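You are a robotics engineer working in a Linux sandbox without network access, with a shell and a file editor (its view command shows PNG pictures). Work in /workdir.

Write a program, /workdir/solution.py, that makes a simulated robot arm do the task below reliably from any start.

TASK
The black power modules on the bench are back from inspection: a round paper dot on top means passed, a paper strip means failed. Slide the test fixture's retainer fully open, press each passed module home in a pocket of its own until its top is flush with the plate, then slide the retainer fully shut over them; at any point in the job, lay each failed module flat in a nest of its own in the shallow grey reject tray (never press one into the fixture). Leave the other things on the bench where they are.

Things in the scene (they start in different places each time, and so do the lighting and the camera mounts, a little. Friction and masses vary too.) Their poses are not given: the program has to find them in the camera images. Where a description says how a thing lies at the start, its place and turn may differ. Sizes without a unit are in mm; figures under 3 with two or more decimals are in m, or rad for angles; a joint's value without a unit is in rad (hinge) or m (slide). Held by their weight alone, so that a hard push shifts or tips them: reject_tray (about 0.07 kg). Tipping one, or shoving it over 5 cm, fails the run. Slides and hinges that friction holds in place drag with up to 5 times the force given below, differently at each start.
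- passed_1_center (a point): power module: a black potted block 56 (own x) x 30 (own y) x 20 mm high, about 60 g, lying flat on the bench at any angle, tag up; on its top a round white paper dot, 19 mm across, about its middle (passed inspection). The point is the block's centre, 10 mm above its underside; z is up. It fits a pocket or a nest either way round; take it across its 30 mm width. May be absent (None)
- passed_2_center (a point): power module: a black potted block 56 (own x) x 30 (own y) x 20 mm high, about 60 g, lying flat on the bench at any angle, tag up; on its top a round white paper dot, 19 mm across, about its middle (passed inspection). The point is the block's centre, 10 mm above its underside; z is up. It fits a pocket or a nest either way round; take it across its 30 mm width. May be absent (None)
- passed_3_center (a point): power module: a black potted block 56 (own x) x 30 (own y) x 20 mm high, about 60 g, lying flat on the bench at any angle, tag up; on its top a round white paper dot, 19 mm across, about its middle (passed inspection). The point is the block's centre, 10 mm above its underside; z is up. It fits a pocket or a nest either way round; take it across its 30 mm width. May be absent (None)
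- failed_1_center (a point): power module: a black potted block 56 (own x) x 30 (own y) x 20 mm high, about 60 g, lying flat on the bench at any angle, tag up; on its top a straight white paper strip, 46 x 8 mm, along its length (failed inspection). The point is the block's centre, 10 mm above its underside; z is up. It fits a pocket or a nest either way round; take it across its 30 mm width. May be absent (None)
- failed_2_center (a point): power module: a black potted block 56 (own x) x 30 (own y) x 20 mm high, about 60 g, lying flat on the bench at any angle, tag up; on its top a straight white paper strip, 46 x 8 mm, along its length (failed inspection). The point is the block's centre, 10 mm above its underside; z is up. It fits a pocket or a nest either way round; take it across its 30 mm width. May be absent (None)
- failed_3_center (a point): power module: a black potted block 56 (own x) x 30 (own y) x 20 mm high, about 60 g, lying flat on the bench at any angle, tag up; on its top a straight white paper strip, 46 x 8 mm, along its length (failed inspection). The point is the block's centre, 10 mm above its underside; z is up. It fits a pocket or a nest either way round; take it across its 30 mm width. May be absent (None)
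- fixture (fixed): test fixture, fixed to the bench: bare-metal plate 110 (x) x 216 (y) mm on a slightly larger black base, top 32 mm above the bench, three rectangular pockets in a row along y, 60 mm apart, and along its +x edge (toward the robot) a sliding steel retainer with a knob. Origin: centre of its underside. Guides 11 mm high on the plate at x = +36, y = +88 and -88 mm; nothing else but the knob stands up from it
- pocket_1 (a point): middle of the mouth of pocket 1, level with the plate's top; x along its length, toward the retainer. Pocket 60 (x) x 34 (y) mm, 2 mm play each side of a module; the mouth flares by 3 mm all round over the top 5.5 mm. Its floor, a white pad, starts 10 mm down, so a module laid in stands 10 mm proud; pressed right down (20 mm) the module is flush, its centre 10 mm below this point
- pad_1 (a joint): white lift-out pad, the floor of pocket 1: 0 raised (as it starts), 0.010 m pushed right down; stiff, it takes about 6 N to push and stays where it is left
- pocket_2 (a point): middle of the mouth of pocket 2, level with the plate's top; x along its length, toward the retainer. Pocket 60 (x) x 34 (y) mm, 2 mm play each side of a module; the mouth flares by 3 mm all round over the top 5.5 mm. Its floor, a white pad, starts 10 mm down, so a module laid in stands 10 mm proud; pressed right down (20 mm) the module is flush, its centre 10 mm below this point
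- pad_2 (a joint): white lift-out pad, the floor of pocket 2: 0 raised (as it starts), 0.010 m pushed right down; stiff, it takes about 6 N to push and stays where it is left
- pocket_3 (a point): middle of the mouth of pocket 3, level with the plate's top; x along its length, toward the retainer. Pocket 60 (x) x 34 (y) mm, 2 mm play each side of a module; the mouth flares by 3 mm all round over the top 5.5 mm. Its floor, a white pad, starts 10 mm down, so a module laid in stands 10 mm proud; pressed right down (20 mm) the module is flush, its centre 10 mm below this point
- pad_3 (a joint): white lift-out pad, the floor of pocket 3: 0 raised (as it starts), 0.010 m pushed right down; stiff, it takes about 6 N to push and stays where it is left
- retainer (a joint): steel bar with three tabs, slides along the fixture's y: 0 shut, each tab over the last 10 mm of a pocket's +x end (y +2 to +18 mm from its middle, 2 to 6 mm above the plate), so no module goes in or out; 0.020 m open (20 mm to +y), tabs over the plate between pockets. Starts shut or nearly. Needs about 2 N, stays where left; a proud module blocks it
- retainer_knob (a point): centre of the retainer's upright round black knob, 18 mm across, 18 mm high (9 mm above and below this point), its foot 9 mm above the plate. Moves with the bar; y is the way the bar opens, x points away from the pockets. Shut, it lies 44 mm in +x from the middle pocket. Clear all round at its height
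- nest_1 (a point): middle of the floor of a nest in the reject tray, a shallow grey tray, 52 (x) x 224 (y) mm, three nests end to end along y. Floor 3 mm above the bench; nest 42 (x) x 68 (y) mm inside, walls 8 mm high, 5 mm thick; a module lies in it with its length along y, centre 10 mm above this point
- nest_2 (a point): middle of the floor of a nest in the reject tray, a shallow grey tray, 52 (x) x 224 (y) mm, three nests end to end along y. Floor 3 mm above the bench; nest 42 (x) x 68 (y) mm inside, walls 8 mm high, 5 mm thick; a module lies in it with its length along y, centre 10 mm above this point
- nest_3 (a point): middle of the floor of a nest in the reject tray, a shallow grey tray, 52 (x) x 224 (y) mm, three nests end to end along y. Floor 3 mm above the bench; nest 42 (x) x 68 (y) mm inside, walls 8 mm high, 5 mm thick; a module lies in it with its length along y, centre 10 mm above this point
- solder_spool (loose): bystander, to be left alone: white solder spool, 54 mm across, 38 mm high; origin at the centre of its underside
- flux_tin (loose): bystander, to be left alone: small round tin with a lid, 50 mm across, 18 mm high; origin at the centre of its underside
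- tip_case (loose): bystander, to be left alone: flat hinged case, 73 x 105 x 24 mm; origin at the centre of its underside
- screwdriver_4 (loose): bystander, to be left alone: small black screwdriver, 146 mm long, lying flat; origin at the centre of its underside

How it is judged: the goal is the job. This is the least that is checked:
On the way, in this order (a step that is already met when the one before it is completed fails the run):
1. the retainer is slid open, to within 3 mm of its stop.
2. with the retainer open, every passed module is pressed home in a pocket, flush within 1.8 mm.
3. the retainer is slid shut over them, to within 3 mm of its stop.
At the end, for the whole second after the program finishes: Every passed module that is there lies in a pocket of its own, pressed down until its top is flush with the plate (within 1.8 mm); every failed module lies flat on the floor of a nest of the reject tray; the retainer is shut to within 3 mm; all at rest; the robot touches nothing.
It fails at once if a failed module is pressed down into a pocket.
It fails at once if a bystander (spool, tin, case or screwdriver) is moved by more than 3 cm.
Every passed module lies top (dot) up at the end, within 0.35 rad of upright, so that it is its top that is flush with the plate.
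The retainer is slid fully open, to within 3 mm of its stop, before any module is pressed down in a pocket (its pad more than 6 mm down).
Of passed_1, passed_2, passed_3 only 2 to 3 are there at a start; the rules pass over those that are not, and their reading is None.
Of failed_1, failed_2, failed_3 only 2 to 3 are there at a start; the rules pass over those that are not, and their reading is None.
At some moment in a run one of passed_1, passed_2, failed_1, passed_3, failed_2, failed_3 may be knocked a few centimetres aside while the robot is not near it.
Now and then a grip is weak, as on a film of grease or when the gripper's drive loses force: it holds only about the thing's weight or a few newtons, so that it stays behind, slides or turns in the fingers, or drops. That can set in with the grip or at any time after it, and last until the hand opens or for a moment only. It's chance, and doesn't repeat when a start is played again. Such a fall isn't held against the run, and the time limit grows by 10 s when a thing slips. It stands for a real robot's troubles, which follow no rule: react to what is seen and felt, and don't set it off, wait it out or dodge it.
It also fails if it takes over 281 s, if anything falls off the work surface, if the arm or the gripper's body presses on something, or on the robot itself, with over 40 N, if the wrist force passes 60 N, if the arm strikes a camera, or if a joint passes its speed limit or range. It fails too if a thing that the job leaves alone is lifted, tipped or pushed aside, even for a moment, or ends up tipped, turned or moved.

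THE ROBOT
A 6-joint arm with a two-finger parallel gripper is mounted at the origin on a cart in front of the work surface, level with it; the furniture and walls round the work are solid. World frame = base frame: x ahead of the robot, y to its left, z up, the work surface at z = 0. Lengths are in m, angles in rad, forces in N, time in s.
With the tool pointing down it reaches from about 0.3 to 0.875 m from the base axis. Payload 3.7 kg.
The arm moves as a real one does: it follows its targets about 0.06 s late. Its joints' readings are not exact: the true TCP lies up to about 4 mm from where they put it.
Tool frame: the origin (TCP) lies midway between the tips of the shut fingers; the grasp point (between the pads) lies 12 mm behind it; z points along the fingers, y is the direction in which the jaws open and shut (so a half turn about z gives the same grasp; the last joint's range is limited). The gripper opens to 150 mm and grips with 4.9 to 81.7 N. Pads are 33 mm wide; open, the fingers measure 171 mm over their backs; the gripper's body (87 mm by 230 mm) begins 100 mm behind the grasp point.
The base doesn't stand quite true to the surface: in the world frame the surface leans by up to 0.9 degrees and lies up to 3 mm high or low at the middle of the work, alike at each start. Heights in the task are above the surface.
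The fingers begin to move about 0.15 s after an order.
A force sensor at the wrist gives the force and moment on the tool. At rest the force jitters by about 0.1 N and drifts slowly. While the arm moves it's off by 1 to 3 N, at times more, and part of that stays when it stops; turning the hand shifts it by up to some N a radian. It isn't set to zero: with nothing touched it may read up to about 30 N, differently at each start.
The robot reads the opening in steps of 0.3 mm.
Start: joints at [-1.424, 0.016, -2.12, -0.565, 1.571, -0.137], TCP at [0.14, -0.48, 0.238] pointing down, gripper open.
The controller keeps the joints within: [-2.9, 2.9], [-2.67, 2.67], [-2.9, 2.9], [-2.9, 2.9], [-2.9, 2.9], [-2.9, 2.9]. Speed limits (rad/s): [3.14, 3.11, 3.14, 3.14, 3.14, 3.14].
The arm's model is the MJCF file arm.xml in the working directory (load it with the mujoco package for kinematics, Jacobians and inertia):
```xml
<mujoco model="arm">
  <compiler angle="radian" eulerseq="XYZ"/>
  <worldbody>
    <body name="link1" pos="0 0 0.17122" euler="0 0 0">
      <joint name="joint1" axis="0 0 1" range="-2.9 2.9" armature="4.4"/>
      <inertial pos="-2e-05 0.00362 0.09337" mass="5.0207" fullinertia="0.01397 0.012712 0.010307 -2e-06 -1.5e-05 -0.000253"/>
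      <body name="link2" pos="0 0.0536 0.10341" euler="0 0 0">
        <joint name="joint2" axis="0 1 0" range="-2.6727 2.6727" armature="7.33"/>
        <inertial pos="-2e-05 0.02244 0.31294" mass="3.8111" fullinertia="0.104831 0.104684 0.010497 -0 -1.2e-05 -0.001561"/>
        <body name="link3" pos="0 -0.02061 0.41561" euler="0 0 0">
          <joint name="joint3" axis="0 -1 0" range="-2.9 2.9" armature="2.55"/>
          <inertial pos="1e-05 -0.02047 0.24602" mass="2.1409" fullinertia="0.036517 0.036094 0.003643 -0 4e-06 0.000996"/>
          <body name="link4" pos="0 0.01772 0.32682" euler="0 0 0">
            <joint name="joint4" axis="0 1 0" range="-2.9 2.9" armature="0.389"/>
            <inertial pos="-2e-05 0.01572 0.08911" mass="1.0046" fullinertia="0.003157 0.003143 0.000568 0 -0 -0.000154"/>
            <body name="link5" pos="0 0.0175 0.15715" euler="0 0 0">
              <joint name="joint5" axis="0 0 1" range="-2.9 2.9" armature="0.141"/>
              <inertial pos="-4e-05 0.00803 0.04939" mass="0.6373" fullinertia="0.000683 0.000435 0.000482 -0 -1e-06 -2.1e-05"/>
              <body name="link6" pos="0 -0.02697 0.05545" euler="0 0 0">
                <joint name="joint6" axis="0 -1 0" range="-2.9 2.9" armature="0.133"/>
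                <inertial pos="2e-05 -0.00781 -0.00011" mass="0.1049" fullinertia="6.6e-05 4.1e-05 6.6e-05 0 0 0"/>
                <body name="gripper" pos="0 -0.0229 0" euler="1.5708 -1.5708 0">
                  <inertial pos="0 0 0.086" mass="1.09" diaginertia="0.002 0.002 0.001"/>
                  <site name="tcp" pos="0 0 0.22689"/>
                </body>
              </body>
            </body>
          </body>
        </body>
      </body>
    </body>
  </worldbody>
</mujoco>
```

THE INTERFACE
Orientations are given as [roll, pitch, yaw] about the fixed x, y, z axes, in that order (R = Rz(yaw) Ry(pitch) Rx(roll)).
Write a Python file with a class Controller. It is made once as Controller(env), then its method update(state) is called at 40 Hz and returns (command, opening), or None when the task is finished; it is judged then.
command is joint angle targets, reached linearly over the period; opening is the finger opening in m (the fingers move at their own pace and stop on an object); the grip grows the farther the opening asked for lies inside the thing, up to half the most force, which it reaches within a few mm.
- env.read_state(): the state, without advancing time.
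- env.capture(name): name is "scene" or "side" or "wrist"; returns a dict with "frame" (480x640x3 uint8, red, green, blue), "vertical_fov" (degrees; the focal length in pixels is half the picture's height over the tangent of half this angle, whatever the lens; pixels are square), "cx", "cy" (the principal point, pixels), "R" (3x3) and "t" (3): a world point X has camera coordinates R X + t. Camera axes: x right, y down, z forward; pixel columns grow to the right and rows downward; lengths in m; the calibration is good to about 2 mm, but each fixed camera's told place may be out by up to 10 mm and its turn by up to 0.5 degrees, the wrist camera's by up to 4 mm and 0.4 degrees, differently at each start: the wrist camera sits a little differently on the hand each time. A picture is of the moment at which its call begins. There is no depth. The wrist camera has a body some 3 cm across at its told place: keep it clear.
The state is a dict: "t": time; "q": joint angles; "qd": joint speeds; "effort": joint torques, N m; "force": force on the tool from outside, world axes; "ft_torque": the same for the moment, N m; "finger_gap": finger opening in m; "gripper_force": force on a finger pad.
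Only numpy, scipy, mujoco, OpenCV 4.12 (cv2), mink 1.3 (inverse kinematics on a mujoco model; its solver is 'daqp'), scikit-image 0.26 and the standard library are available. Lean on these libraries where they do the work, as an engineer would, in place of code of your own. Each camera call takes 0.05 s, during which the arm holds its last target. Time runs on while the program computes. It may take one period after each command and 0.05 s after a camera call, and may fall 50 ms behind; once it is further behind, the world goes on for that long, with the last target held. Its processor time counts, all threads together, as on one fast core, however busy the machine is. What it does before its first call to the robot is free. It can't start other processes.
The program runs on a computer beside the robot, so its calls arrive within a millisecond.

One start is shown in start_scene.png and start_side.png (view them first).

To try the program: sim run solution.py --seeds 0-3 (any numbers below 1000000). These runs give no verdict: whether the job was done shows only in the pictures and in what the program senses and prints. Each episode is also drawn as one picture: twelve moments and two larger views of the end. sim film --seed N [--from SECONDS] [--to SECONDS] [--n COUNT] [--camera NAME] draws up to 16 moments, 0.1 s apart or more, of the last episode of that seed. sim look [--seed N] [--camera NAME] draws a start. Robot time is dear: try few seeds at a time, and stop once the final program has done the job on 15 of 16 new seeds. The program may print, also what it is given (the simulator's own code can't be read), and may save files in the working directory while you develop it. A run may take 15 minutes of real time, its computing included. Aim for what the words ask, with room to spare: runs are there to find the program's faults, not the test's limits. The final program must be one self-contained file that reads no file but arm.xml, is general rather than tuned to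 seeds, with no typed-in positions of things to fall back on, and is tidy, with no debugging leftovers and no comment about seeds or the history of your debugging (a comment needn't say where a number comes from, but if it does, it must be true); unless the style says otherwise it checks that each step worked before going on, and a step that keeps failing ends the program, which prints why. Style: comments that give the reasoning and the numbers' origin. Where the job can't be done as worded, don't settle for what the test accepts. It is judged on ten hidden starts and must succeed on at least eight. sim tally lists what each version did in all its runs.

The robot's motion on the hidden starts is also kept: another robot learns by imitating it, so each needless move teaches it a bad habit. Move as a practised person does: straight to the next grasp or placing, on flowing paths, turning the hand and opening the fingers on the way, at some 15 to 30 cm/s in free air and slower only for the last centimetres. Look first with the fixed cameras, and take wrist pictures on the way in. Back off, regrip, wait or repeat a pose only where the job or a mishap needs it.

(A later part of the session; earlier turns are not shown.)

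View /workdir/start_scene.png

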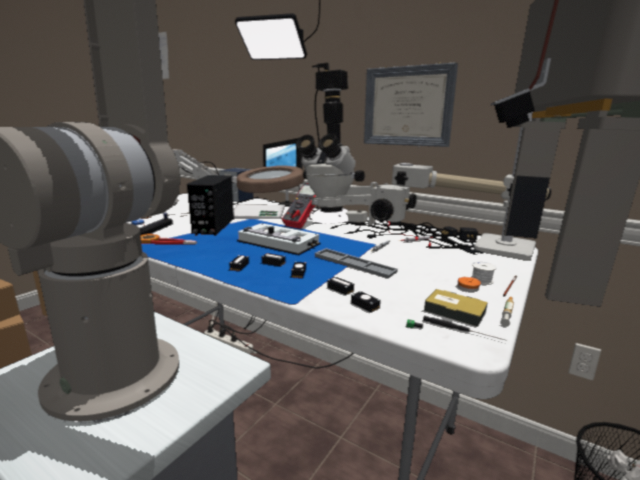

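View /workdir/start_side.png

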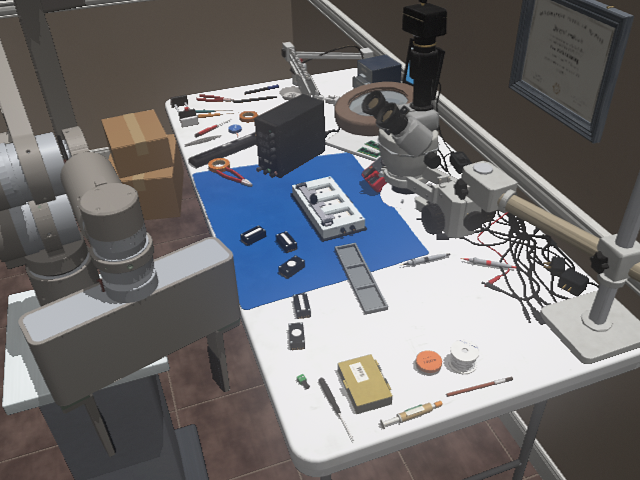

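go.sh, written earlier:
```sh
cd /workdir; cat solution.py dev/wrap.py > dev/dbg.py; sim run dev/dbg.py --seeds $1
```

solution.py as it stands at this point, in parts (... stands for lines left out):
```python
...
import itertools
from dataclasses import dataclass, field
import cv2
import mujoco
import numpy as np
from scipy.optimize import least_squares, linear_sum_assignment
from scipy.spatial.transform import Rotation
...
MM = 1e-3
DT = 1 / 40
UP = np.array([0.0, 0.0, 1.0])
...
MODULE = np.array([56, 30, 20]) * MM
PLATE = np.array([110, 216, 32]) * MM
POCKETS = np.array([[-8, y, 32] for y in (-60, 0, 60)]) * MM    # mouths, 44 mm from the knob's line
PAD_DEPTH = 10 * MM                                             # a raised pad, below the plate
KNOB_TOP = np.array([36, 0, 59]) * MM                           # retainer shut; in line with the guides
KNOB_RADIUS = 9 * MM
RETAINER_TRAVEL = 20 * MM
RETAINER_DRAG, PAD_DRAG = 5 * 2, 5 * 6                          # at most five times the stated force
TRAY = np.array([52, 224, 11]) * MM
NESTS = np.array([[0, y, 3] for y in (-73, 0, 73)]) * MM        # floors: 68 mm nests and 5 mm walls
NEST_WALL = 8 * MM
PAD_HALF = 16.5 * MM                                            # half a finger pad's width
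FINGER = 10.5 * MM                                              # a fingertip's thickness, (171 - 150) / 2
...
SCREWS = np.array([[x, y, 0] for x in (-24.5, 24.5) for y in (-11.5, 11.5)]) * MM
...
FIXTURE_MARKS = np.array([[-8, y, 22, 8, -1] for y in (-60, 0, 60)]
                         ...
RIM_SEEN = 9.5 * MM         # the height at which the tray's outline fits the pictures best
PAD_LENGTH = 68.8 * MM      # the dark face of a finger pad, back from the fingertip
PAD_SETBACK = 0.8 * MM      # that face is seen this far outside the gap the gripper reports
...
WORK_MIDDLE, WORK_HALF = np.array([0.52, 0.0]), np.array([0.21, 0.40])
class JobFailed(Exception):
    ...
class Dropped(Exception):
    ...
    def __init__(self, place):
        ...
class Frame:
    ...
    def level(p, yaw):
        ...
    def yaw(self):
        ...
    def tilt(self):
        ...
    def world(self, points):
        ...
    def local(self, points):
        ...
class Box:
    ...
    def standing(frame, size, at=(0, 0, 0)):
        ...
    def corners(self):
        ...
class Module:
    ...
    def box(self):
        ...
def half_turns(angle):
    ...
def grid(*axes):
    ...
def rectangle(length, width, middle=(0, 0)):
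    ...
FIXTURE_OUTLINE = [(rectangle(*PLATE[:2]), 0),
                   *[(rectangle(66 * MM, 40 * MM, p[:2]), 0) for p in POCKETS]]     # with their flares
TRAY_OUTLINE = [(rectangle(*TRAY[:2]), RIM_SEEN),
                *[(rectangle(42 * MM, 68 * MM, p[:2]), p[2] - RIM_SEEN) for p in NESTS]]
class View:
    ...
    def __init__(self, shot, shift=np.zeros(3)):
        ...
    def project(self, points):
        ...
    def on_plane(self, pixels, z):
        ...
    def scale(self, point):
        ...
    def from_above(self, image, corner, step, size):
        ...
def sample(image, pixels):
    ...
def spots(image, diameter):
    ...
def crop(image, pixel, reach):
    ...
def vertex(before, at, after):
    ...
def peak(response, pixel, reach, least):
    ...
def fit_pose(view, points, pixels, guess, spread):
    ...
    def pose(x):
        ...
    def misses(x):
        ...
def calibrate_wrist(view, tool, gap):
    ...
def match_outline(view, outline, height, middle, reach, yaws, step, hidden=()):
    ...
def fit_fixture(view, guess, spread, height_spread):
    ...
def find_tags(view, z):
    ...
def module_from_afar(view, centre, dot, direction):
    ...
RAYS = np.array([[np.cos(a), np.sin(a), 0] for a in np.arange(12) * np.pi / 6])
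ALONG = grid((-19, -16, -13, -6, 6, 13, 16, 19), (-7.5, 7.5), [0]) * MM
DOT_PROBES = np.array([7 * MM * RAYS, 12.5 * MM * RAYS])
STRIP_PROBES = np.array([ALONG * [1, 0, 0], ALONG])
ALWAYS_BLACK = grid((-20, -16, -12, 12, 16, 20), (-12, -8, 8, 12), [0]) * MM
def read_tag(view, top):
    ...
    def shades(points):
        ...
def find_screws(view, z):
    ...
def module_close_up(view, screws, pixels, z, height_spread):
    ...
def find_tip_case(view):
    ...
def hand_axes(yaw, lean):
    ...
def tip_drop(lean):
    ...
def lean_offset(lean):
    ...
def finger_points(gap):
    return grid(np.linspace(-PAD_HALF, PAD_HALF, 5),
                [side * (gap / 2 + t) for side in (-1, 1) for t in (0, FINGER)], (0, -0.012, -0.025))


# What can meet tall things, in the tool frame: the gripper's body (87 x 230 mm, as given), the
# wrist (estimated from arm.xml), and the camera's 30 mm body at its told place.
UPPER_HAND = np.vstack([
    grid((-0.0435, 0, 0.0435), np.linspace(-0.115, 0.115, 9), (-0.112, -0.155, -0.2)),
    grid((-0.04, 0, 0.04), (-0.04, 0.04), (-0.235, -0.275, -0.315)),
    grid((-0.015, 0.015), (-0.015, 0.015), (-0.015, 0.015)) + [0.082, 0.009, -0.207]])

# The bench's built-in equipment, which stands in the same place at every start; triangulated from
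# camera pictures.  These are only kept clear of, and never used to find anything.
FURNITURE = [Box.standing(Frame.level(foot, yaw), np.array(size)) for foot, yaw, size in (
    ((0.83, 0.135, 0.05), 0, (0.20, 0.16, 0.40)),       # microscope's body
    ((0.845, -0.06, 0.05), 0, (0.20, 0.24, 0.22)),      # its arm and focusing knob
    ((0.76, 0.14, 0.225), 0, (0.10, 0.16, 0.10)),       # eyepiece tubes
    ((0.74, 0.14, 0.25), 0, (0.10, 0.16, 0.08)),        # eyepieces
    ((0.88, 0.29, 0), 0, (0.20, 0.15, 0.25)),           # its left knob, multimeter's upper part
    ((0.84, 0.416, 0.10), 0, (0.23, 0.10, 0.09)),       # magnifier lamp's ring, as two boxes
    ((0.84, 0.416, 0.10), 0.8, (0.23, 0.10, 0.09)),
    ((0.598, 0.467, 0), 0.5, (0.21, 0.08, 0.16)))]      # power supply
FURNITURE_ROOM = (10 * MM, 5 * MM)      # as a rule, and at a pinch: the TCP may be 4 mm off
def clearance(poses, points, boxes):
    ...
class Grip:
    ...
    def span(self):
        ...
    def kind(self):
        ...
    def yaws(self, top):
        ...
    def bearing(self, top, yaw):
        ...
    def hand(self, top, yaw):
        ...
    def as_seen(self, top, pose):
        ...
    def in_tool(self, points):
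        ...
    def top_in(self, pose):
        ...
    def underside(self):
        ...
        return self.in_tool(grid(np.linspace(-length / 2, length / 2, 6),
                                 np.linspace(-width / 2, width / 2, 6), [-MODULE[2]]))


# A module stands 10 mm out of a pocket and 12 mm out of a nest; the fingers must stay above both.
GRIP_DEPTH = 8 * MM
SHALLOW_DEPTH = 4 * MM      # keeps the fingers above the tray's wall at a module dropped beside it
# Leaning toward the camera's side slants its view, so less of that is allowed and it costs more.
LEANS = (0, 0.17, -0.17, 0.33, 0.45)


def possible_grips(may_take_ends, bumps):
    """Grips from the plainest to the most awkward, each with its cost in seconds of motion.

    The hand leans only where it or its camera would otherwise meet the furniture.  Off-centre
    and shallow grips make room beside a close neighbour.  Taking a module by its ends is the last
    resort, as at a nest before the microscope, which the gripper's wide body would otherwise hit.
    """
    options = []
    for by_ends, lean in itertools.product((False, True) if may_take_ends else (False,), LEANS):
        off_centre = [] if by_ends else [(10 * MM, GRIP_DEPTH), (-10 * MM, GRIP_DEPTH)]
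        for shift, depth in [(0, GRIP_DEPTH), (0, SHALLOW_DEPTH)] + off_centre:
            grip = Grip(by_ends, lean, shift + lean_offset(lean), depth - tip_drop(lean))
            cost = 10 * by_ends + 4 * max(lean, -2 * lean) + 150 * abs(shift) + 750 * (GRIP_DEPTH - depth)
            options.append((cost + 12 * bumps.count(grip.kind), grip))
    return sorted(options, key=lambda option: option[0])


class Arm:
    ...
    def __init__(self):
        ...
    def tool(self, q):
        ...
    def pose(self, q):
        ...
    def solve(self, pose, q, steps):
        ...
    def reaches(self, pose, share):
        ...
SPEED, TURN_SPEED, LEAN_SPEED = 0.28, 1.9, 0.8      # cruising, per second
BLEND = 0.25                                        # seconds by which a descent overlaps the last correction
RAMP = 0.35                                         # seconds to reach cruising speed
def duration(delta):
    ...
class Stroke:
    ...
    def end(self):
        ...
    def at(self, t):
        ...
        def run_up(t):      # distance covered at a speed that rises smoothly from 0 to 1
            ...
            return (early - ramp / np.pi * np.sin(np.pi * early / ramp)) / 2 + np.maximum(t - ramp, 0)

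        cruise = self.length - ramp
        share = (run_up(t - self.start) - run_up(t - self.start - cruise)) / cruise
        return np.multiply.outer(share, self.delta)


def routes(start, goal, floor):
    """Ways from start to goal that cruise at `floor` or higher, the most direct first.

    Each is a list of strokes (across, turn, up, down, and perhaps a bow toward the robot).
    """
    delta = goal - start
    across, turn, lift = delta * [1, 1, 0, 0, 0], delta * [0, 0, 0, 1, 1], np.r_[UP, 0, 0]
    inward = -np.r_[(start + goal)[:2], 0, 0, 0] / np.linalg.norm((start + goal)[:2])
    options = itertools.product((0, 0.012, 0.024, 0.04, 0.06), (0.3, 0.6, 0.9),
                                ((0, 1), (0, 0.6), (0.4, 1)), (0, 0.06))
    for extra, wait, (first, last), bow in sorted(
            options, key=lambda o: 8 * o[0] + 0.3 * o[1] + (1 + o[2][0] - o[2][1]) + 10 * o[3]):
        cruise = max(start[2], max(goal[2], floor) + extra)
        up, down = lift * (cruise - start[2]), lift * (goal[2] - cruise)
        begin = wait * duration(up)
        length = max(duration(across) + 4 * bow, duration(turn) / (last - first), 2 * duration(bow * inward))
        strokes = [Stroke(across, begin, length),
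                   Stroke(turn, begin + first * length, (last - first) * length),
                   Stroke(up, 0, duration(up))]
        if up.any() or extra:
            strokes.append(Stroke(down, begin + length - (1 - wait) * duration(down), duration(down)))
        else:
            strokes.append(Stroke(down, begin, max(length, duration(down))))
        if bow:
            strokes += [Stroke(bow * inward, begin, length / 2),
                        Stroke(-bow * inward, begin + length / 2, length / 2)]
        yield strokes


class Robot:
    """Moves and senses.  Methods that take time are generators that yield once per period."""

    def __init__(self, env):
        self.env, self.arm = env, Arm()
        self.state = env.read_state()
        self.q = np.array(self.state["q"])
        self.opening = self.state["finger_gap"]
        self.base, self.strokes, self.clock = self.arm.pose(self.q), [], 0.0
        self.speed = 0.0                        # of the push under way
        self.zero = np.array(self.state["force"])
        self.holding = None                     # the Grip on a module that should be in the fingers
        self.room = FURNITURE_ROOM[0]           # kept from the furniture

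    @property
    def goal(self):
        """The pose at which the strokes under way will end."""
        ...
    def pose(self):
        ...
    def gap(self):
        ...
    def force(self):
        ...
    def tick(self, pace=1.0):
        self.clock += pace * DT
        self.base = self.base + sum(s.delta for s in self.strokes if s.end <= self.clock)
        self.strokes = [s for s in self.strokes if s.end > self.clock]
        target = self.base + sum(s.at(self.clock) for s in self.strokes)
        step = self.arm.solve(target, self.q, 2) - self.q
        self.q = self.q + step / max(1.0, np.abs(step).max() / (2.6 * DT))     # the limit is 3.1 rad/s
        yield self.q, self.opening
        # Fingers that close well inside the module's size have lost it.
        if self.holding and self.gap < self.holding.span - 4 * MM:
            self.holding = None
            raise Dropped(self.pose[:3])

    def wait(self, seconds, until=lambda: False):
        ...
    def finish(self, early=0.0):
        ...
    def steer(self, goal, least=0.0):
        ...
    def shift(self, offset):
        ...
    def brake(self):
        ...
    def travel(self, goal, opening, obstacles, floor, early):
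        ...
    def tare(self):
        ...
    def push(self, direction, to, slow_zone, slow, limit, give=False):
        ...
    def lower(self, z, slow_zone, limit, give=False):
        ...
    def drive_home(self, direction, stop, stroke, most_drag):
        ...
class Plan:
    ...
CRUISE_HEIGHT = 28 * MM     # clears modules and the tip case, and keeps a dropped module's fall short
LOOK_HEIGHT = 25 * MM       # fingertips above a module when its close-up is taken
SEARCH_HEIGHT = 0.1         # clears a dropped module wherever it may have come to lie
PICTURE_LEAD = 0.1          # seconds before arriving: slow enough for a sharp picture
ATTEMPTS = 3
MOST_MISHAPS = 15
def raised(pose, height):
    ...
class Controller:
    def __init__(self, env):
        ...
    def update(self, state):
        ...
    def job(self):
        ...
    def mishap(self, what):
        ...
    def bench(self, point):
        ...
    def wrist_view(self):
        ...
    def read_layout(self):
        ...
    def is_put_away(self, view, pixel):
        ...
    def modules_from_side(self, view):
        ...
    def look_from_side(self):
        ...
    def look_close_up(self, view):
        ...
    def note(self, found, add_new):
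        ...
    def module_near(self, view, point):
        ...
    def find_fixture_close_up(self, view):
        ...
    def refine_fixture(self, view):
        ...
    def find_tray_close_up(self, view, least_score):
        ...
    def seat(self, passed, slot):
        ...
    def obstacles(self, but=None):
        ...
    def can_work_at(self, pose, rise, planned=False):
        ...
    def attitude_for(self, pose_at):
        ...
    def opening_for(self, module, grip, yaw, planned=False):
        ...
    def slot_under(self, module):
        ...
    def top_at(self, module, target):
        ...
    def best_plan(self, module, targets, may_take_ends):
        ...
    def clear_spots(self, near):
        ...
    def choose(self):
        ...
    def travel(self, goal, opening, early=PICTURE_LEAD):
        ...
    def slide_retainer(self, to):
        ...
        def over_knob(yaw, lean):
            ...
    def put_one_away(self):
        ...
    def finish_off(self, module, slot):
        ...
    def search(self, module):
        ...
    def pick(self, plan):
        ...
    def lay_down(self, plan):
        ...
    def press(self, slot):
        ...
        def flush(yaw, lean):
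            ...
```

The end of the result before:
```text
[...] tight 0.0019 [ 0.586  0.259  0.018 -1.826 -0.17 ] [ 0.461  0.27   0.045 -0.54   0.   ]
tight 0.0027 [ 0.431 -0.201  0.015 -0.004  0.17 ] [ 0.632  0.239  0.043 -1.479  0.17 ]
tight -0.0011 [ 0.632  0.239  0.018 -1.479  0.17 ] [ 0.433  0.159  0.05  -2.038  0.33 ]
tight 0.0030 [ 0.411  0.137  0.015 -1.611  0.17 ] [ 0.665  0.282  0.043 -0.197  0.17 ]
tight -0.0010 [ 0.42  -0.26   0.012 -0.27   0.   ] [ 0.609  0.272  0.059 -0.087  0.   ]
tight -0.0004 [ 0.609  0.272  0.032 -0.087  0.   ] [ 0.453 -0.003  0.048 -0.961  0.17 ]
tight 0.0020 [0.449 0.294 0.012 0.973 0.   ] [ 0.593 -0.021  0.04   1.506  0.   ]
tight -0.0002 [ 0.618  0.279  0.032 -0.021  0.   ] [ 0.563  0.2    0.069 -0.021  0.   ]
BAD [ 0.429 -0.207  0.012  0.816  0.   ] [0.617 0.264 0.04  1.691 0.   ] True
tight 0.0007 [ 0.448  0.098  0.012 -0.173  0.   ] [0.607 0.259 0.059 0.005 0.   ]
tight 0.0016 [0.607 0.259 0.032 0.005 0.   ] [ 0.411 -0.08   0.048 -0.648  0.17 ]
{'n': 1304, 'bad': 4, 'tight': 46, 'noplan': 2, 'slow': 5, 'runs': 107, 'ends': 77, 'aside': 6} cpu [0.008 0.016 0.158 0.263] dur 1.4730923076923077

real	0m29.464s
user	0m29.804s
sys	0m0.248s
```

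```bash
cd /workdir && python - <<'E'
s=open('solution.py').read()
a=s.index('def routes(start, goal, floor):'); b=s.index('class Robot:')
s=s[:a]+'''def routes(start, goal, floor):
    """Ways from start to goal that cruise at `floor` or higher, the most direct first.

    Each is a list of strokes, the one across first.  They differ in how high they go, how long
    they `wait` for the rise, over which part of the way the hand turns, and in their detour round
    the furniture: a `bow` toward the robot, or a lane set `back` from the farther end, into and
    out of which the hand moves along x.
    """
    delta = goal - start
    turn, lift, ahead = delta * [0, 0, 0, 1, 1], np.r_[UP, 0, 0], np.eye(5)[0]
    inward = -np.r_[(start + goal)[:2], 0, 0, 0] / np.linalg.norm((start + goal)[:2])
    options = itertools.product((0, 0.012, 0.024, 0.04, 0.06), (0.3, 0.6, 0.9), ((0, 1), (0, 0.6), (0.4, 1)),
                                ((0, 0), (0, 0.04), (0, 0.09), (0.06, 0)))
    for extra, wait, (first, last), (bow, back) in sorted(
            options, key=lambda o: 8 * o[0] + 0.3 * o[1] + (1 + o[2][0] - o[2][1]) + 7 * sum(o[3])):
        cruise = max(start[2], max(goal[2], floor) + extra)
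        up, down = lift * (cruise - start[2]), lift * (goal[2] - cruise)
        lane = max(start[0], goal[0]) - back
        retreat, advance = ahead * min(lane - start[0], 0), ahead * max(goal[0] - lane, 0)
        across = delta * [1, 1, 0, 0, 0] - retreat - advance
        set_off = wait * duration(up)
        begin = set_off + 0.5 * duration(retreat) * retreat.any()
        length = max(duration(across) + 4 * bow, duration(turn) / (last - first), 2 * duration(bow * inward))
        arrive = begin + length + 0.5 * duration(advance) * advance.any()
        strokes = [Stroke(across, begin, length),
                   Stroke(turn, begin + first * length, (last - first) * length),
                   Stroke(up, 0, duration(up))]
        if up.any() or extra:
            strokes.append(Stroke(down, arrive - (1 - wait) * duration(down), duration(down)))
        else:
            strokes.append(Stroke(down, begin, max(length, duration(down))))
        if back:
            strokes += [Stroke(retreat, set_off, duration(retreat)),
                        Stroke(advance, arrive - duration(advance), duration(advance))]
        if bow:
            strokes += [Stroke(bow * inward, begin, length / 2),
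                        Stroke(-bow * inward, begin + length / 2, length / 2)]
        yield strokes


'''+s[b:]
def rep(a,b):
    global s
    assert s.count(a)==1,(a,s.count(a))
    s=s.replace(a,b)
rep('''        step = self.arm.solve(target, self.q, 2) - self.q
''','''        # The last joint may near its stop at 2.9 halfway through a turn; then the turn just lags.
        step = np.clip(self.arm.solve(target, self.q, 2), -2.87, 2.87) - self.q
''')
open('solution.py','w').write(s)
E
time python dev/t28.py;  python dev/t28.py 1
```

```text
tight 0.0027 [ 0.394  0.104  0.015 -1.8    0.17 ] [ 0.603  0.224  0.043 -1.323  0.17 ]
tight 0.0001 [ 0.603  0.224  0.018 -1.323  0.17 ] [0.427 0.309 0.05  1.57  0.33 ]
tight 0.0011 [0.587 0.075 0.022 1.757 0.45 ] [0.463 0.106 0.045 1.442 0.   ]
tight -0.0006 [ 0.597  0.175  0.022 -1.46   0.45 ] [ 0.418  0.293  0.048 -0.944  0.17 ]
tight 0.0033 [ 0.589  0.244  0.018 -1.46   0.17 ] [ 0.415 -0.157  0.048 -0.431  0.17 ]
tight -0.0020 [ 0.59   0.213  0.02  -1.483  0.33 ] [ 0.392  0.282  0.052 -0.818  0.45 ]
tight 0.0018 [0.615 0.26  0.032 0.018 0.   ] [ 0.419  0.111  0.05  -0.723  0.33 ]
tight 0.0022 [0.568 0.287 0.015 1.334 0.   ] [0.408 0.315 0.045 1.826 0.   ]
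tight 0.0030 [ 0.627  0.248  0.018 -1.292  0.17 ] [ 0.448  0.27   0.045 -0.78   0.   ]
tight 0.0027 [ 0.398 -0.081  0.015 -0.379 -0.17 ] [ 0.625  0.245  0.043  1.653 -0.17 ]
tight 0.0032 [0.423 0.312 0.015 0.226 0.17 ] [0.62  0.306 0.043 1.653 0.17 ]
tight 0.0025 [0.623 0.223 0.015 2.893 0.   ] [ 0.447 -0.072  0.045  1.083  0.   ]
tight 0.0025 [ 0.42   0.063  0.017 -1.16   0.33 ] [ 0.589  0.211  0.045 -1.597  0.33 ]
tight 0.0017 [0.602 0.294 0.015 1.769 0.   ] [0.472 0.138 0.05  0.117 0.33 ]
tight 0.0020 [0.631 0.22  0.015 2.851 0.   ] [0.417 0.291 0.045 2.973 0.   ]
tight 0.0020 [0.616 0.299 0.015 1.42  0.   ] [0.405 0.313 0.052 0.623 0.45 ]
tight 0.0013 [ 0.479  0.043  0.017 -1.562  0.33 ] [ 0.595  0.233  0.045 -1.611  0.33 ]
tight 0.0013 [ 0.39   0.129  0.017 -2.204  0.33 ] [ 0.593  0.237  0.045 -1.798  0.33 ]
tight -0.0016 [ 0.593  0.237  0.02  -1.798  0.33 ] [0.424 0.263 0.052 1.664 0.45 ]
NOPLAN the hand has no room at the modules that are left, or at their places [0.66  0.164 0.   ] 0.02 [ 0.544 -0.161  0.   ] {True: {0, 1}, False: {0}} [(False, array([ 0.42, -0.05,  0.02]), np.float64(1.57))]
NOPLAN the hand has no room at the modules that are left, or at their places [0.658 0.141 0.   ] 0.27 [ 0.544 -0.178  0.   ] {True: {0, 1}, False: {1, 2}} [(False, array([0.445, 0.25 , 0.02 ]), np.float64(0.0))]
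tight 0.0028 [0.59  0.288 0.015 1.522 0.   ] [0.453 0.199 0.052 1.163 0.45 ]
tight 0.0019 [ 0.586  0.259  0.018 -1.826 -0.17 ] [ 0.461  0.27   0.045 -0.54   0.   ]
tight 0.0030 [ 0.411  0.137  0.015 -1.611  0.17 ] [ 0.665  0.282  0.043 -0.197  0.17 ]
tight 0.0020 [0.449 0.294 0.012 0.973 0.   ] [ 0.593 -0.021  0.04   1.506  0.   ]
{'n': 1304, 'bad': 0, 'tight': 23, 'noplan': 2, 'slow': 0, 'runs': 107, 'ends': 77, 'aside': 6} cpu [0.009 0.017 0.044 0.16 ] dur 1.4654601226993864
NOPLAN the hand has no room at the modules that are left, or at their places [ 0.554 -0.096  0.   ] -0.05 [0.606 0.234 0.   ] {True: {1, 2}, False: {0, 1, 2}} [(True, array([0.47 , 0.075, 0.02 ]), np.float64(1.57))]
tight 0.0005 [ 0.63   0.215  0.02  -1.388  0.33 ] [ 0.387  0.134  0.045 -1.826  0.   ]
tight 0.0027 [ 0.387 -0.207  0.015 -1.158  0.17 ] [ 0.59   0.232  0.043 -1.34   0.17 ]
tight 0.0022 [ 0.472 -0.151  0.017  0.178  0.33 ] [ 0.582  0.216  0.045 -1.639  0.33 ]
tight 0.0016 [ 0.645  0.212  0.02  -0.02   0.33 ] [ 0.447  0.299  0.05  -0.387  0.33 ]
tight 0.0034 [ 0.594  0.165  0.022 -1.386  0.45 ] [ 0.472 -0.008  0.048 -0.609  0.17 ]
tight -0.0046 [ 0.544  0.235  0.015 -1.341  0.   ] [ 0.414  0.312  0.048 -0.51   0.17 ]
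NOPLAN the hand has no room at the modules that are left, or at their places [0.652 0.227 0.   ] 0.25 [ 0.555 -0.165  0.   ] {True: {0, 1, 2}, False: {1}} [(False, array([ 0.42, -0.05,  0.02]), np.float64(0.0)), (False, array([0.47 , 0.175, 0.02 ]), np.float64(0.0))]
NOPLAN the hand has no room at the modules that are left, or at their places [ 0.549 -0.115  0.   ] -0.29 [0.55  0.232 0.   ] {True: {1, 2}, False: {0, 1, 2}} [(True, array([ 0.42 , -0.175,  0.02 ]), np.float64(1.57))]
tight 0.0037 [ 0.418 -0.191  0.017  0.716  0.33 ] [ 0.642  0.213  0.045 -1.328  0.33 ]
tight 0.0021 [ 0.642  0.213  0.02  -1.328  0.33 ] [0.472 0.317 0.052 1.698 0.45 ]
NOPLAN the hand has no room at the modules that are left, or at their places [ 0.602 -0.091  0.   ] 0.26 [0.584 0.228 0.   ] {True: {1, 2}, False: {0, 1, 2}} [(True, array([ 0.47, -0.15,  0.02]), np.float64(0.0))]
tight -0.0005 [ 0.466  0.299  0.019 -0.161  0.45 ] [0.668 0.249 0.047 0.    0.45 ]
tight 0.0038 [0.439 0.299 0.015 0.853 0.17 ] [ 0.632 -0.192  0.043  1.294  0.17 ]
NOPLAN the hand has no room at the modules that are left, or at their places [ 0.631 -0.195  0.   ] -0.28 [0.658 0.159 0.   ] {True: {0}, False: {0, 1}} [(True, array([0.42 , 0.075, 0.02 ]), np.float64(0.0))]
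tight 0.0026 [ 0.48   0.046  0.012 -0.341  0.   ] [0.6   0.251 0.059 0.176 0.   ]
NOPLAN the hand has no room at the modules that are left, or at their places [ 0.601 -0.157  0.   ] 0.26 [0.569 0.238 0.   ] {True: {1, 2}, False: {0, 1, 2}} [(True, array([ 0.42 , -0.175,  0.02 ]), np.float64(0.0))]
tight -0.0023 [0.655 0.296 0.035 0.103 0.17 ] [0.616 0.211 0.072 0.103 0.17 ]
{'n': 1346, 'bad': 0, 'tight': 12, 'noplan': 6, 'slow': 0, 'runs': 111, 'ends': 80, 'aside': 13} cpu [0.009 0.017 0.047 0.157] dur 1.4986775631500742

real	0m27.772s
user	0m28.060s
sys	0m0.256s
```

```bash
cd /workdir && cat > dev/p3.py <<'E'

class Controller(Controller):
    def job(self):
        r=self.robot; Y=np.array([0,1.,0]); np.set_printoptions(suppress=True)
        r.opening=.006
        yield from r.travel(np.r_[.555,.25,.08,0,0],.006,[],.08,0)
        for x in (.555,.60):
            r.steer(np.r_[x,.255,.032,0,0]); yield from r.finish(); yield from r.wait(.3); r.tare()
            hit=yield from r.push(Y,.315,np.inf,.008,4)
            print('side',hit,r.pose.round(4),r.force.round(1))
            r.steer(np.r_[x,.255,.032,0,0]); yield from r.finish()
        r.steer(np.r_[.56,.255,.075,0,0]); yield from r.finish()
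        r.steer(np.r_[.56,.315,.075,0,0],2); yield from r.finish(); yield from r.wait(.3); r.tare()
        hit=yield from r.push(-UP,-.03,np.inf,.008,4)
        print('down',hit,r.pose.round(4),r.force.round(1))
        r.shift(.02*UP); yield from r.finish()
E
cat solution.py dev/p3.py > dev/probe2.py; sim run dev/probe2.py --seeds 16; python - <<'E'
import pickle,glob,numpy as np
for f in sorted(glob.glob('/workdir/dev/run_*.pkl')):
    L=pickle.load(open(f,'rb')); p,R=L['fix']
    if p[1]>0: print(p[:2].round(3),round(np.arctan2(-R[1,0],-R[0,0]),2),end='; ')
E
```

```text
seed 16: ran (25.45 s)
  peaks (forces smoothed over 0.04 s; joint_speed as a share of its limit): {'wrist_N': 6.1, 'joint_speed': 0.25}
  printed:
    side True [ 0.5557  0.2809  0.0327 -0.0007  0.0017] [ 0.9 -4.   4.7]
    side True [ 0.6008  0.3065  0.0327 -0.0008  0.0016] [ 0.8 -4.1  5.1]
    down True [ 0.5603  0.3153  0.0345 -0.0001  0.0011] [-0.8 -0.6  4.4]
seed 16 drawn, picture: /workdir/pics/film_80_16.png
1 run
[0.625 0.162] -0.17; [0.644 0.188] -0.06; [0.641 0.124] -0.18; [0.65  0.152] 0.03; [0.594 0.244] -0.2; [0.565 0.207] 0.07; [0.597 0.178] -0.17; [0.596 0.191] -0.2; [0.595 0.178] -0.15; [0.566 0.111] -0.18; [0.607 0.202] -0.2; [0.574 0.177] -0.19; [0.587 0.137] -0.1; [0.621 0.158] -0.06; [0.58  0.213] -0.07; [0.608 0.206] 0.1;
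```

```bash
cd /workdir && python - <<'E'
s=open('solution.py').read()
def rep(a,b):
    global s
    assert s.count(a)==1,(a,s.count(a))
    s=s.replace(a,b)
rep('((0.598, 0.467, 0), 0.5, (0.21, 0.08, 0.16)))]      # power supply','((0.598, 0.471, 0), 0.5, (0.21, 0.08, 0.147)))]     # power supply, its top found by touch')
rep('''# Leaning toward the camera's side slants its view, so less of that is allowed and it costs more.
LEANS = (0, 0.17, -0.17, 0.33, 0.45)''','''# The hand's leans and their costs.  Leaning toward the camera's side slants its view, so that is dear.
LEANS = {0: 0, 0.17: 0.7, -0.17: 1.4, 0.33: 1.3, 0.45: 1.8, -0.33: 15}''')
rep('4 * max(lean, -2 * lean)','LEANS[lean]')
open('solution.py','w').write(s)
E
for i in 0 1 2; do python dev/t28.py $i | grep -v "tight 0" & done; wait
```

```text
BAD [0.657 0.31  0.015 0.017 0.   ] [ 0.547 -0.116  0.069  0.046  0.   ] False
NOPLAN the hand has no room at the modules that are left, or at their places [ 0.619 -0.125  0.   ] -0.14 [0.656 0.193 0.   ] {True: {0, 1}, False: {0, 1}} [(True, array([0.42 , 0.075, 0.02 ]), np.float64(0.0))]
tight -0.0007 [ 0.609  0.285  0.018  1.404 -0.17 ] [ 0.389  0.076  0.048 -0.608  0.17 ]
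{'n': 1311, 'bad': 1, 'tight': 13, 'noplan': 1, 'slow': 0, 'runs': 110, 'ends': 80, 'aside': 3} cpu [0.012 0.025 0.054 0.487] dur 1.4519694656488549
tight -0.0001 [ 0.59   0.213  0.02  -1.483  0.33 ] [ 0.392  0.282  0.052 -0.818  0.45 ]
tight -0.0006 [0.623 0.077 0.022 1.321 0.45 ] [0.467 0.289 0.05  1.521 0.33 ]
NOPLAN the hand has no room at the modules that are left, or at their places [0.66  0.164 0.   ] 0.02 [ 0.544 -0.161  0.   ] {True: {0, 1}, False: {0}} [(False, array([ 0.42, -0.05,  0.02]), np.float64(1.57))]
NOPLAN the hand has no room at the modules that are left, or at their places [0.658 0.141 0.   ] 0.27 [ 0.544 -0.178  0.   ] {True: {0, 1}, False: {1, 2}} [(False, array([0.445, 0.25 , 0.02 ]), np.float64(0.0))]
{'n': 1304, 'bad': 0, 'tight': 21, 'noplan': 2, 'slow': 0, 'runs': 107, 'ends': 77, 'aside': 6} cpu [0.013 0.028 0.063 0.167] dur 1.4632361963190184
tight -0.0028 [ 0.408  0.014  0.015 -1.149 -0.17 ] [ 0.593  0.293  0.062  0.131 -0.17 ]
NOPLAN the hand has no room at the modules that are left, or at their places [0.652 0.227 0.   ] 0.25 [ 0.555 -0.165  0.   ] {True: {0, 1, 2}, False: {1, 2}} [(False, array([0.47 , 0.175, 0.02 ]), np.float64(0.0))]
NOPLAN the hand has no room at the modules that are left, or at their places [ 0.631 -0.195  0.   ] -0.28 [0.658 0.159 0.   ] {True: {0}, False: {0, 1}} [(True, array([0.42 , 0.075, 0.02 ]), np.float64(0.0))]
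{'n': 1352, 'bad': 0, 'tight': 9, 'noplan': 2, 'slow': 0, 'runs': 111, 'ends': 81, 'aside': 9} cpu [0.015 0.029 0.076 0.316] dur 1.5005917159763311
```

```bash
cd /workdir && sed -i 's/0.45: 1.8, -0.33: 15}/0.45: 1.8, 0.56: 15, -0.33: 15}/' solution.py && for i in 0 1 2; do python dev/t28.py $i | grep -v "tight 0" & done; wait; python - <<'E'
import sys; sys.path.insert(0,'/workdir')
from solution import *
p=np.array([0.657,0.31,0.015,0.017,0.])
for dz in (0,.02,.04,.06):
  for dx in (0,.03): print(dz,dx,[round(clearance(raised(p,dz)-[dx,0,0,0,0],UPPER_HAND,[b]),3) for b in FURNITURE])
E
```

```text
BAD [0.657 0.31  0.015 0.017 0.   ] [ 0.547 -0.116  0.069  0.046  0.   ] False
NOPLAN the hand has no room at the modules that are left, or at their places [ 0.619 -0.125  0.   ] -0.14 [0.656 0.193 0.   ] {True: {0, 1}, False: {0, 1}} [(True, array([0.42 , 0.075, 0.02 ]), np.float64(0.0))]
tight -0.0007 [ 0.609  0.285  0.018  1.404 -0.17 ] [ 0.389  0.076  0.048 -0.608  0.17 ]
{'n': 1311, 'bad': 1, 'tight': 13, 'noplan': 1, 'slow': 0, 'runs': 110, 'ends': 80, 'aside': 3} cpu [0.014 0.026 0.055 1.019] dur 1.4519694656488549
tight -0.0001 [ 0.59   0.213  0.02  -1.483  0.33 ] [ 0.392  0.282  0.052 -0.818  0.45 ]
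tight -0.0006 [0.623 0.077 0.022 1.321 0.45 ] [0.467 0.289 0.05  1.521 0.33 ]
NOPLAN the hand has no room at the modules that are left, or at their places [0.66  0.164 0.   ] 0.02 [ 0.544 -0.161  0.   ] {True: {0, 1}, False: {0}} [(False, array([ 0.42, -0.05,  0.02]), np.float64(1.57))]
{'n': 1301, 'bad': 0, 'tight': 21, 'noplan': 1, 'slow': 0, 'runs': 107, 'ends': 77, 'aside': 3} cpu [0.014 0.027 0.076 0.209] dur 1.4634435049961567
tight -0.0028 [ 0.408  0.014  0.015 -1.149 -0.17 ] [ 0.593  0.293  0.062  0.131 -0.17 ]
BAD [0.634 0.298 0.015 0.252 0.   ] [ 0.524 -0.191  0.069  0.185  0.   ] False
NOPLAN the hand has no room at the modules that are left, or at their places [ 0.631 -0.195  0.   ] -0.28 [0.658 0.159 0.   ] {True: {0}, False: {0, 1}} [(True, array([0.42 , 0.075, 0.02 ]), np.float64(0.0))]
{'n': 1349, 'bad': 1, 'tight': 10, 'noplan': 1, 'slow': 0, 'runs': 111, 'ends': 81, 'aside': 6} cpu [0.014 0.028 0.083 0.629] dur 1.5030118694362018
0 0 [0.02, 0.02, np.float64(0.01), 0.02, 0.02, 0.02, np.float64(0.017), np.float64(0.008)]
0 0.03 [0.02, 0.02, 0.02, 0.02, 0.02, 0.02, 0.02, np.float64(-0.007)]
0.02 0 [0.02, 0.02, np.float64(0.008), np.float64(0.015), 0.02, 0.02, np.float64(0.017), np.float64(0.008)]
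0.02 0.03 [0.02, 0.02, 0.02, np.float64(0.018), 0.02, 0.02, 0.02, np.float64(0.0)]
0.04 0 [0.02, 0.02, np.float64(0.008), np.float64(-0.005), 0.02, 0.02, np.float64(0.017), 0.02]
0.04 0.03 [0.02, 0.02, 0.02, np.float64(0.018), 0.02, 0.02, 0.02, 0.02]
0.06 0 [0.02, 0.02, np.float64(0.008), np.float64(-0.012), 0.02, 0.02, np.float64(0.017), 0.02]
0.06 0.03 [0.02, 0.02, 0.02, np.float64(0.018), 0.02, 0.02, 0.02, 0.02]
```

```bash
cd /workdir && python - <<'E'
s=open('solution.py').read()
def rep(a,b):
    global s
    assert s.count(a)==1,(a,s.count(a))
    s=s.replace(a,b)
rep('0.56: 15, ','')
rep('''a lane set `back` from the farther end, into and
    out of which the hand moves along x.''','''a lane set `back` from the farther end, which
    the hand leaves and enters in line with the robot's base.''')
rep('''    turn, lift, ahead = delta * [0, 0, 0, 1, 1], np.r_[UP, 0, 0], np.eye(5)[0]
    inward = -np.r_[(start + goal)[:2], 0, 0, 0] / np.linalg.norm((start + goal)[:2])
''','''    turn, lift = delta * [0, 0, 0, 1, 1], np.r_[UP, 0, 0]
    inward, out_at_start, out_at_goal = (np.r_[p[:2] / np.hypot(*p[:2]), 0, 0, 0]
                                         for p in (-start - goal, start, goal))
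''')
rep('''        retreat, advance = ahead * min(lane - start[0], 0), ahead * max(goal[0] - lane, 0)''','''        retreat, advance = out_at_start * min(lane - start[0], 0), out_at_goal * max(goal[0] - lane, 0)''')
open('solution.py','w').write(s)
E
for i in 0 1 2 3; do python dev/t28.py $i | grep -v "tight 0" & done; wait
```

```text
tight -0.0001 [ 0.59   0.213  0.02  -1.483  0.33 ] [ 0.392  0.282  0.052 -0.818  0.45 ]
tight -0.0006 [0.623 0.077 0.022 1.321 0.45 ] [0.467 0.289 0.05  1.521 0.33 ]
unreach [ 0.442 -0.239  0.015 -0.204 -0.17 ] [ 0.668  0.237  0.062  3.001 -0.17 ]
NOPLAN the hand has no room at the modules that are left, or at their places [0.66  0.164 0.   ] 0.02 [ 0.544 -0.161  0.   ] {True: {0, 1}, False: {0}} [(False, array([ 0.42, -0.05,  0.02]), np.float64(1.57))]
NOPLAN the hand has no room at the modules that are left, or at their places [0.658 0.141 0.   ] 0.27 [ 0.544 -0.178  0.   ] {True: {0, 1}, False: {1, 2}} [(False, array([0.445, 0.25 , 0.02 ]), np.float64(0.0))]
tight -0.0008 [ 0.431 -0.201  0.015 -0.004  0.17 ] [ 0.632  0.239  0.043 -1.479  0.17 ]
tight -0.0011 [ 0.632  0.239  0.018 -1.479  0.17 ] [ 0.433  0.159  0.05  -2.038  0.33 ]
{'n': 1304, 'bad': 0, 'tight': 26, 'noplan': 2, 'slow': 1, 'runs': 107, 'ends': 77, 'aside': 6} cpu [0.012 0.026 0.08  0.424] dur 1.4643711656441718
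BAD [0.657 0.31  0.015 0.017 0.   ] [ 0.547 -0.116  0.069  0.046  0.   ] False
NOPLAN the hand has no room at the modules that are left, or at their places [ 0.619 -0.125  0.   ] -0.14 [0.656 0.193 0.   ] {True: {0, 1}, False: {0, 1}} [(True, array([0.42 , 0.075, 0.02 ]), np.float64(0.0))]
tight -0.0027 [0.629 0.303 0.018 1.754 0.17 ] [ 0.549 -0.154  0.072  0.195  0.17 ]
tight -0.0007 [ 0.609  0.285  0.018  1.404 -0.17 ] [ 0.389  0.076  0.048 -0.608  0.17 ]
{'n': 1311, 'bad': 1, 'tight': 21, 'noplan': 1, 'slow': 0, 'runs': 110, 'ends': 80, 'aside': 3} cpu [0.014 0.025 0.066 0.866] dur 1.4521679389312974
tight -0.0039 [0.614 0.278 0.015 1.729 0.   ] [0.406 0.24  0.052 0.93  0.45 ]
NOPLAN the hand has no room at the modules that are left, or at their places [0.658 0.135 0.   ] 0.23 [ 0.627 -0.192  0.   ] {True: {0, 1, 2}, False: {1, 2}} [(False, array([ 0.42, -0.15,  0.02]), np.float64(1.57))]
tight -0.0006 [ 0.433 -0.205  0.017 -0.663  0.33 ] [ 0.609  0.201  0.045 -1.298  0.33 ]
{'n': 1323, 'bad': 0, 'tight': 16, 'noplan': 1, 'slow': 0, 'runs': 109, 'ends': 70, 'aside': 3} cpu [0.015 0.029 0.071 0.318] dur 1.4904913076341646
tight -0.0028 [ 0.408  0.014  0.015 -1.149 -0.17 ] [ 0.593  0.293  0.062  0.131 -0.17 ]
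NOPLAN the hand has no room at the modules that are left, or at their places [0.652 0.227 0.   ] 0.25 [ 0.555 -0.165  0.   ] {True: {0, 1, 2}, False: {1, 2}} [(False, array([0.47 , 0.175, 0.02 ]), np.float64(0.0))]
tight -0.0015 [0.634 0.295 0.015 1.488 0.   ] [ 0.536 -0.116  0.069  0.176  0.   ]
tight -0.0029 [ 0.605  0.288  0.035 -0.078 -0.17 ] [ 0.558  0.212  0.069 -0.078  0.   ]
BAD [ 0.403 -0.265  0.012 -0.409  0.   ] [ 0.641  0.285  0.04  -1.666  0.   ] True
NOPLAN the hand has no room at the modules that are left, or at their places [ 0.631 -0.195  0.   ] -0.28 [0.658 0.159 0.   ] {True: {0}, False: {0, 1}} [(True, array([0.42 , 0.075, 0.02 ]), np.float64(0.0))]
tight -0.0008 [0.638 0.297 0.015 1.388 0.   ] [ 0.389 -0.021  0.045 -0.46   0.   ]
{'n': 1352, 'bad': 1, 'tight': 16, 'noplan': 2, 'slow': 0, 'runs': 111, 'ends': 81, 'aside': 9} cpu [0.014 0.027 0.073 0.974] dur 1.499067357512953
```

```bash
cd /workdir && python - <<'E'
s=open('solution.py').read()
def rep(b,a):
    global s
    assert s.count(a)==1,(a,s.count(a))
    s=s.replace(a,b)
rep('''a lane set `back` from the farther end, into and
    out of which the hand moves along x.''','''a lane set `back` from the farther end, which
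    the hand leaves and enters in line with the robot's base.''')
rep('''    turn, lift, ahead = delta * [0, 0, 0, 1, 1], np.r_[UP, 0, 0], np.eye(5)[0]
    inward = -np.r_[(start + goal)[:2], 0, 0, 0] / np.linalg.norm((start + goal)[:2])
''','''    turn, lift = delta * [0, 0, 0, 1, 1], np.r_[UP, 0, 0]
    inward, out_at_start, out_at_goal = (np.r_[p[:2] / np.hypot(*p[:2]), 0, 0, 0]
                                         for p in (-start - goal, start, goal))
''')
rep('''        retreat, advance = ahead * min(lane - start[0], 0), ahead * max(goal[0] - lane, 0)''','''        retreat, advance = out_at_start * min(lane - start[0], 0), out_at_goal * max(goal[0] - lane, 0)''')
open('solution.py','w').write(s)
E
for i in 2 3 4 5; do python dev/t28.py $i | grep -v "tight 0" | cut -c1-170 & done; wait; awk 'length>110{print NR": "$0}' solution.py; bash dev/go.sh 40
```

```text
BAD [0.657 0.31  0.015 0.017 0.   ] [ 0.547 -0.116  0.069  0.046  0.   ] False
NOPLAN the hand has no room at the modules that are left, or at their places [ 0.619 -0.125  0.   ] -0.14 [0.656 0.193 0.   ] {True: {0, 1}, False: {0, 1}} [(True, array(
tight -0.0007 [ 0.609  0.285  0.018  1.404 -0.17 ] [ 0.389  0.076  0.048 -0.608  0.17 ]
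{'n': 1311, 'bad': 1, 'tight': 13, 'noplan': 1, 'slow': 0, 'runs': 110, 'ends': 80, 'aside': 3} cpu [0.009 0.016 0.038 0.497] dur 1.4519694656488549
tight -0.0002 [ 0.666  0.283  0.018 -0.104  0.17 ] [ 0.477  0.043  0.052 -0.849  0.45 ]
tight -0.0007 [ 0.634  0.234  0.018  3.077 -0.17 ] [0.483 0.194 0.05  0.894 0.33 ]
NOPLAN the hand has no room at the modules that are left, or at their places [0.653 0.184 0.   ] 0.26 [ 0.577 -0.156  0.   ] {True: {0, 1, 2}, False: {1, 2}} [(False, arr
tight -0.0012 [0.633 0.271 0.015 1.752 0.   ] [0.465 0.318 0.045 0.331 0.   ]
{'n': 1287, 'bad': 0, 'tight': 13, 'noplan': 1, 'slow': 0, 'runs': 108, 'ends': 85, 'aside': 3} cpu [0.013 0.025 0.066 0.208] dur 1.5007925407925409
tight -0.0039 [0.614 0.278 0.015 1.729 0.   ] [0.406 0.24  0.052 0.93  0.45 ]
NOPLAN the hand has no room at the modules that are left, or at their places [0.658 0.135 0.   ] 0.23 [ 0.627 -0.192  0.   ] {True: {0, 1, 2}, False: {1, 2}} [(False, arr
tight -0.0006 [ 0.433 -0.205  0.017 -0.663  0.33 ] [ 0.609  0.201  0.045 -1.298  0.33 ]
{'n': 1323, 'bad': 0, 'tight': 13, 'noplan': 1, 'slow': 0, 'runs': 109, 'ends': 70, 'aside': 3} cpu [0.013 0.026 0.062 0.197] dur 1.49177626606198
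BAD [ 0.663  0.218  0.035  3.04  -0.17 ] [ 0.617  0.143  0.074 -0.101  0.33 ] False
NOPLAN the hand has no room at the modules that are left, or at their places [ 0.635 -0.114  0.   ] 0.25 [0.642 0.23  0.   ] {True: {0, 1}, False: {0, 2}} [(True, array([
tight -0.0026 [ 0.425  0.286  0.017 -0.958  0.33 ] [ 0.58   0.206  0.045 -1.318  0.33 ]
NOPLAN the hand has no room at the modules that are left, or at their places [ 0.556 -0.198  0.   ] -0.06 [0.658 0.147 0.   ] {True: {0}, False: {0, 1, 2}} [(True, array(
tight -0.0013 [0.415 0.301 0.019 0.714 0.45 ] [ 0.637  0.203  0.047 -1.422  0.45 ]
BAD [ 0.664  0.193  0.035  2.981 -0.17 ] [ 0.604  0.122  0.072 -0.161  0.17 ] False
NOPLAN the hand has no room at the modules that are left, or at their places [0.632 0.174 0.   ] -0.03 [ 0.586 -0.146  0.   ] {True: {0, 1, 2}, False: {1, 2}} [(False, ar
tight -0.0011 [0.659 0.272 0.018 0.014 0.17 ] [ 0.476  0.069  0.052 -1.449  0.45 ]
{'n': 1343, 'bad': 2, 'tight': 16, 'noplan': 3, 'slow': 0, 'runs': 111, 'ends': 70, 'aside': 8} cpu [0.013 0.025 0.071 0.845] dur 1.4758090976882923
seed 40: ran (35.33 s, 0.06 s of it while the program computed)
  peaks (forces smoothed over 0.04 s; joint_speed as a share of its limit): {'wrist_N': 30.41, 'joint_speed': 0.55}
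     2.41 tray [0. 0. 0.] 0.07 yaw -0.088 from -0.100
     2.41 find_fixture_close_up True [ 589.2 -161.3   -3. ] 2.958 side [-14.8 -11.3  -3. ] mount [-0.5  2.2 -2. ] tray [625.2 216.7  -3. ]
     4.46 drive_home True err 0.8 F 12.3
     4.56 choose F[ 474.4 -120.2   17.8] y-1.15 t0.00 ends 1 lean 0.00 ahead 0 open 74 yaws 0.42 3.04 slot 1 (5 loose)
     8.23 tray [1. 0. 0.] 0.31 yaw -0.100 from -0.100
     9.33 choose F[401.8 213.6  15.9] y-0.37 t0.00 ends 0 lean 0.00 ahead 0 open 48 yaws 2.77 1.47 slot 2 (4 loose)
    12.73 tray [-2.  0.  0.] 0.11 yaw -0.124 from -0.100
    13.56 push True short 2.5 F [-7.2 -1.6 15.1]
    13.76 choose P[416.  130.2  15.8] y-0.24 t0.00 ends 0 lean 0.00 ahead 0 open 48 yaws -0.24 -0.18 slot 0 (3 loose)
    20.01 drive_home True err -0.3 F 26.2
    20.01 choose P[ 443.6 -208.7   16. ] y0.70 t0.00 ends 0 lean 0.00 ahead 0 open 48 yaws 0.70 -0.18 slot 2 (2 loose)
    25.23 drive_home True err -0.8 F 14.7
    25.23 choose Pc[459.1  29.1  15.5] y-0.98 t0.00 ends 0 lean 0.00 ahead 0 open 48 yaws -0.98 -0.19 slot 1 (1 loose)
    31.16 drive_home True err -1.4 F 28.3
    33.41 drive_home True err -0.1 F 12.7
    33.93 END 90078 {True: {0, 1, 2}, False: {1, 2}} []
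1 run
```

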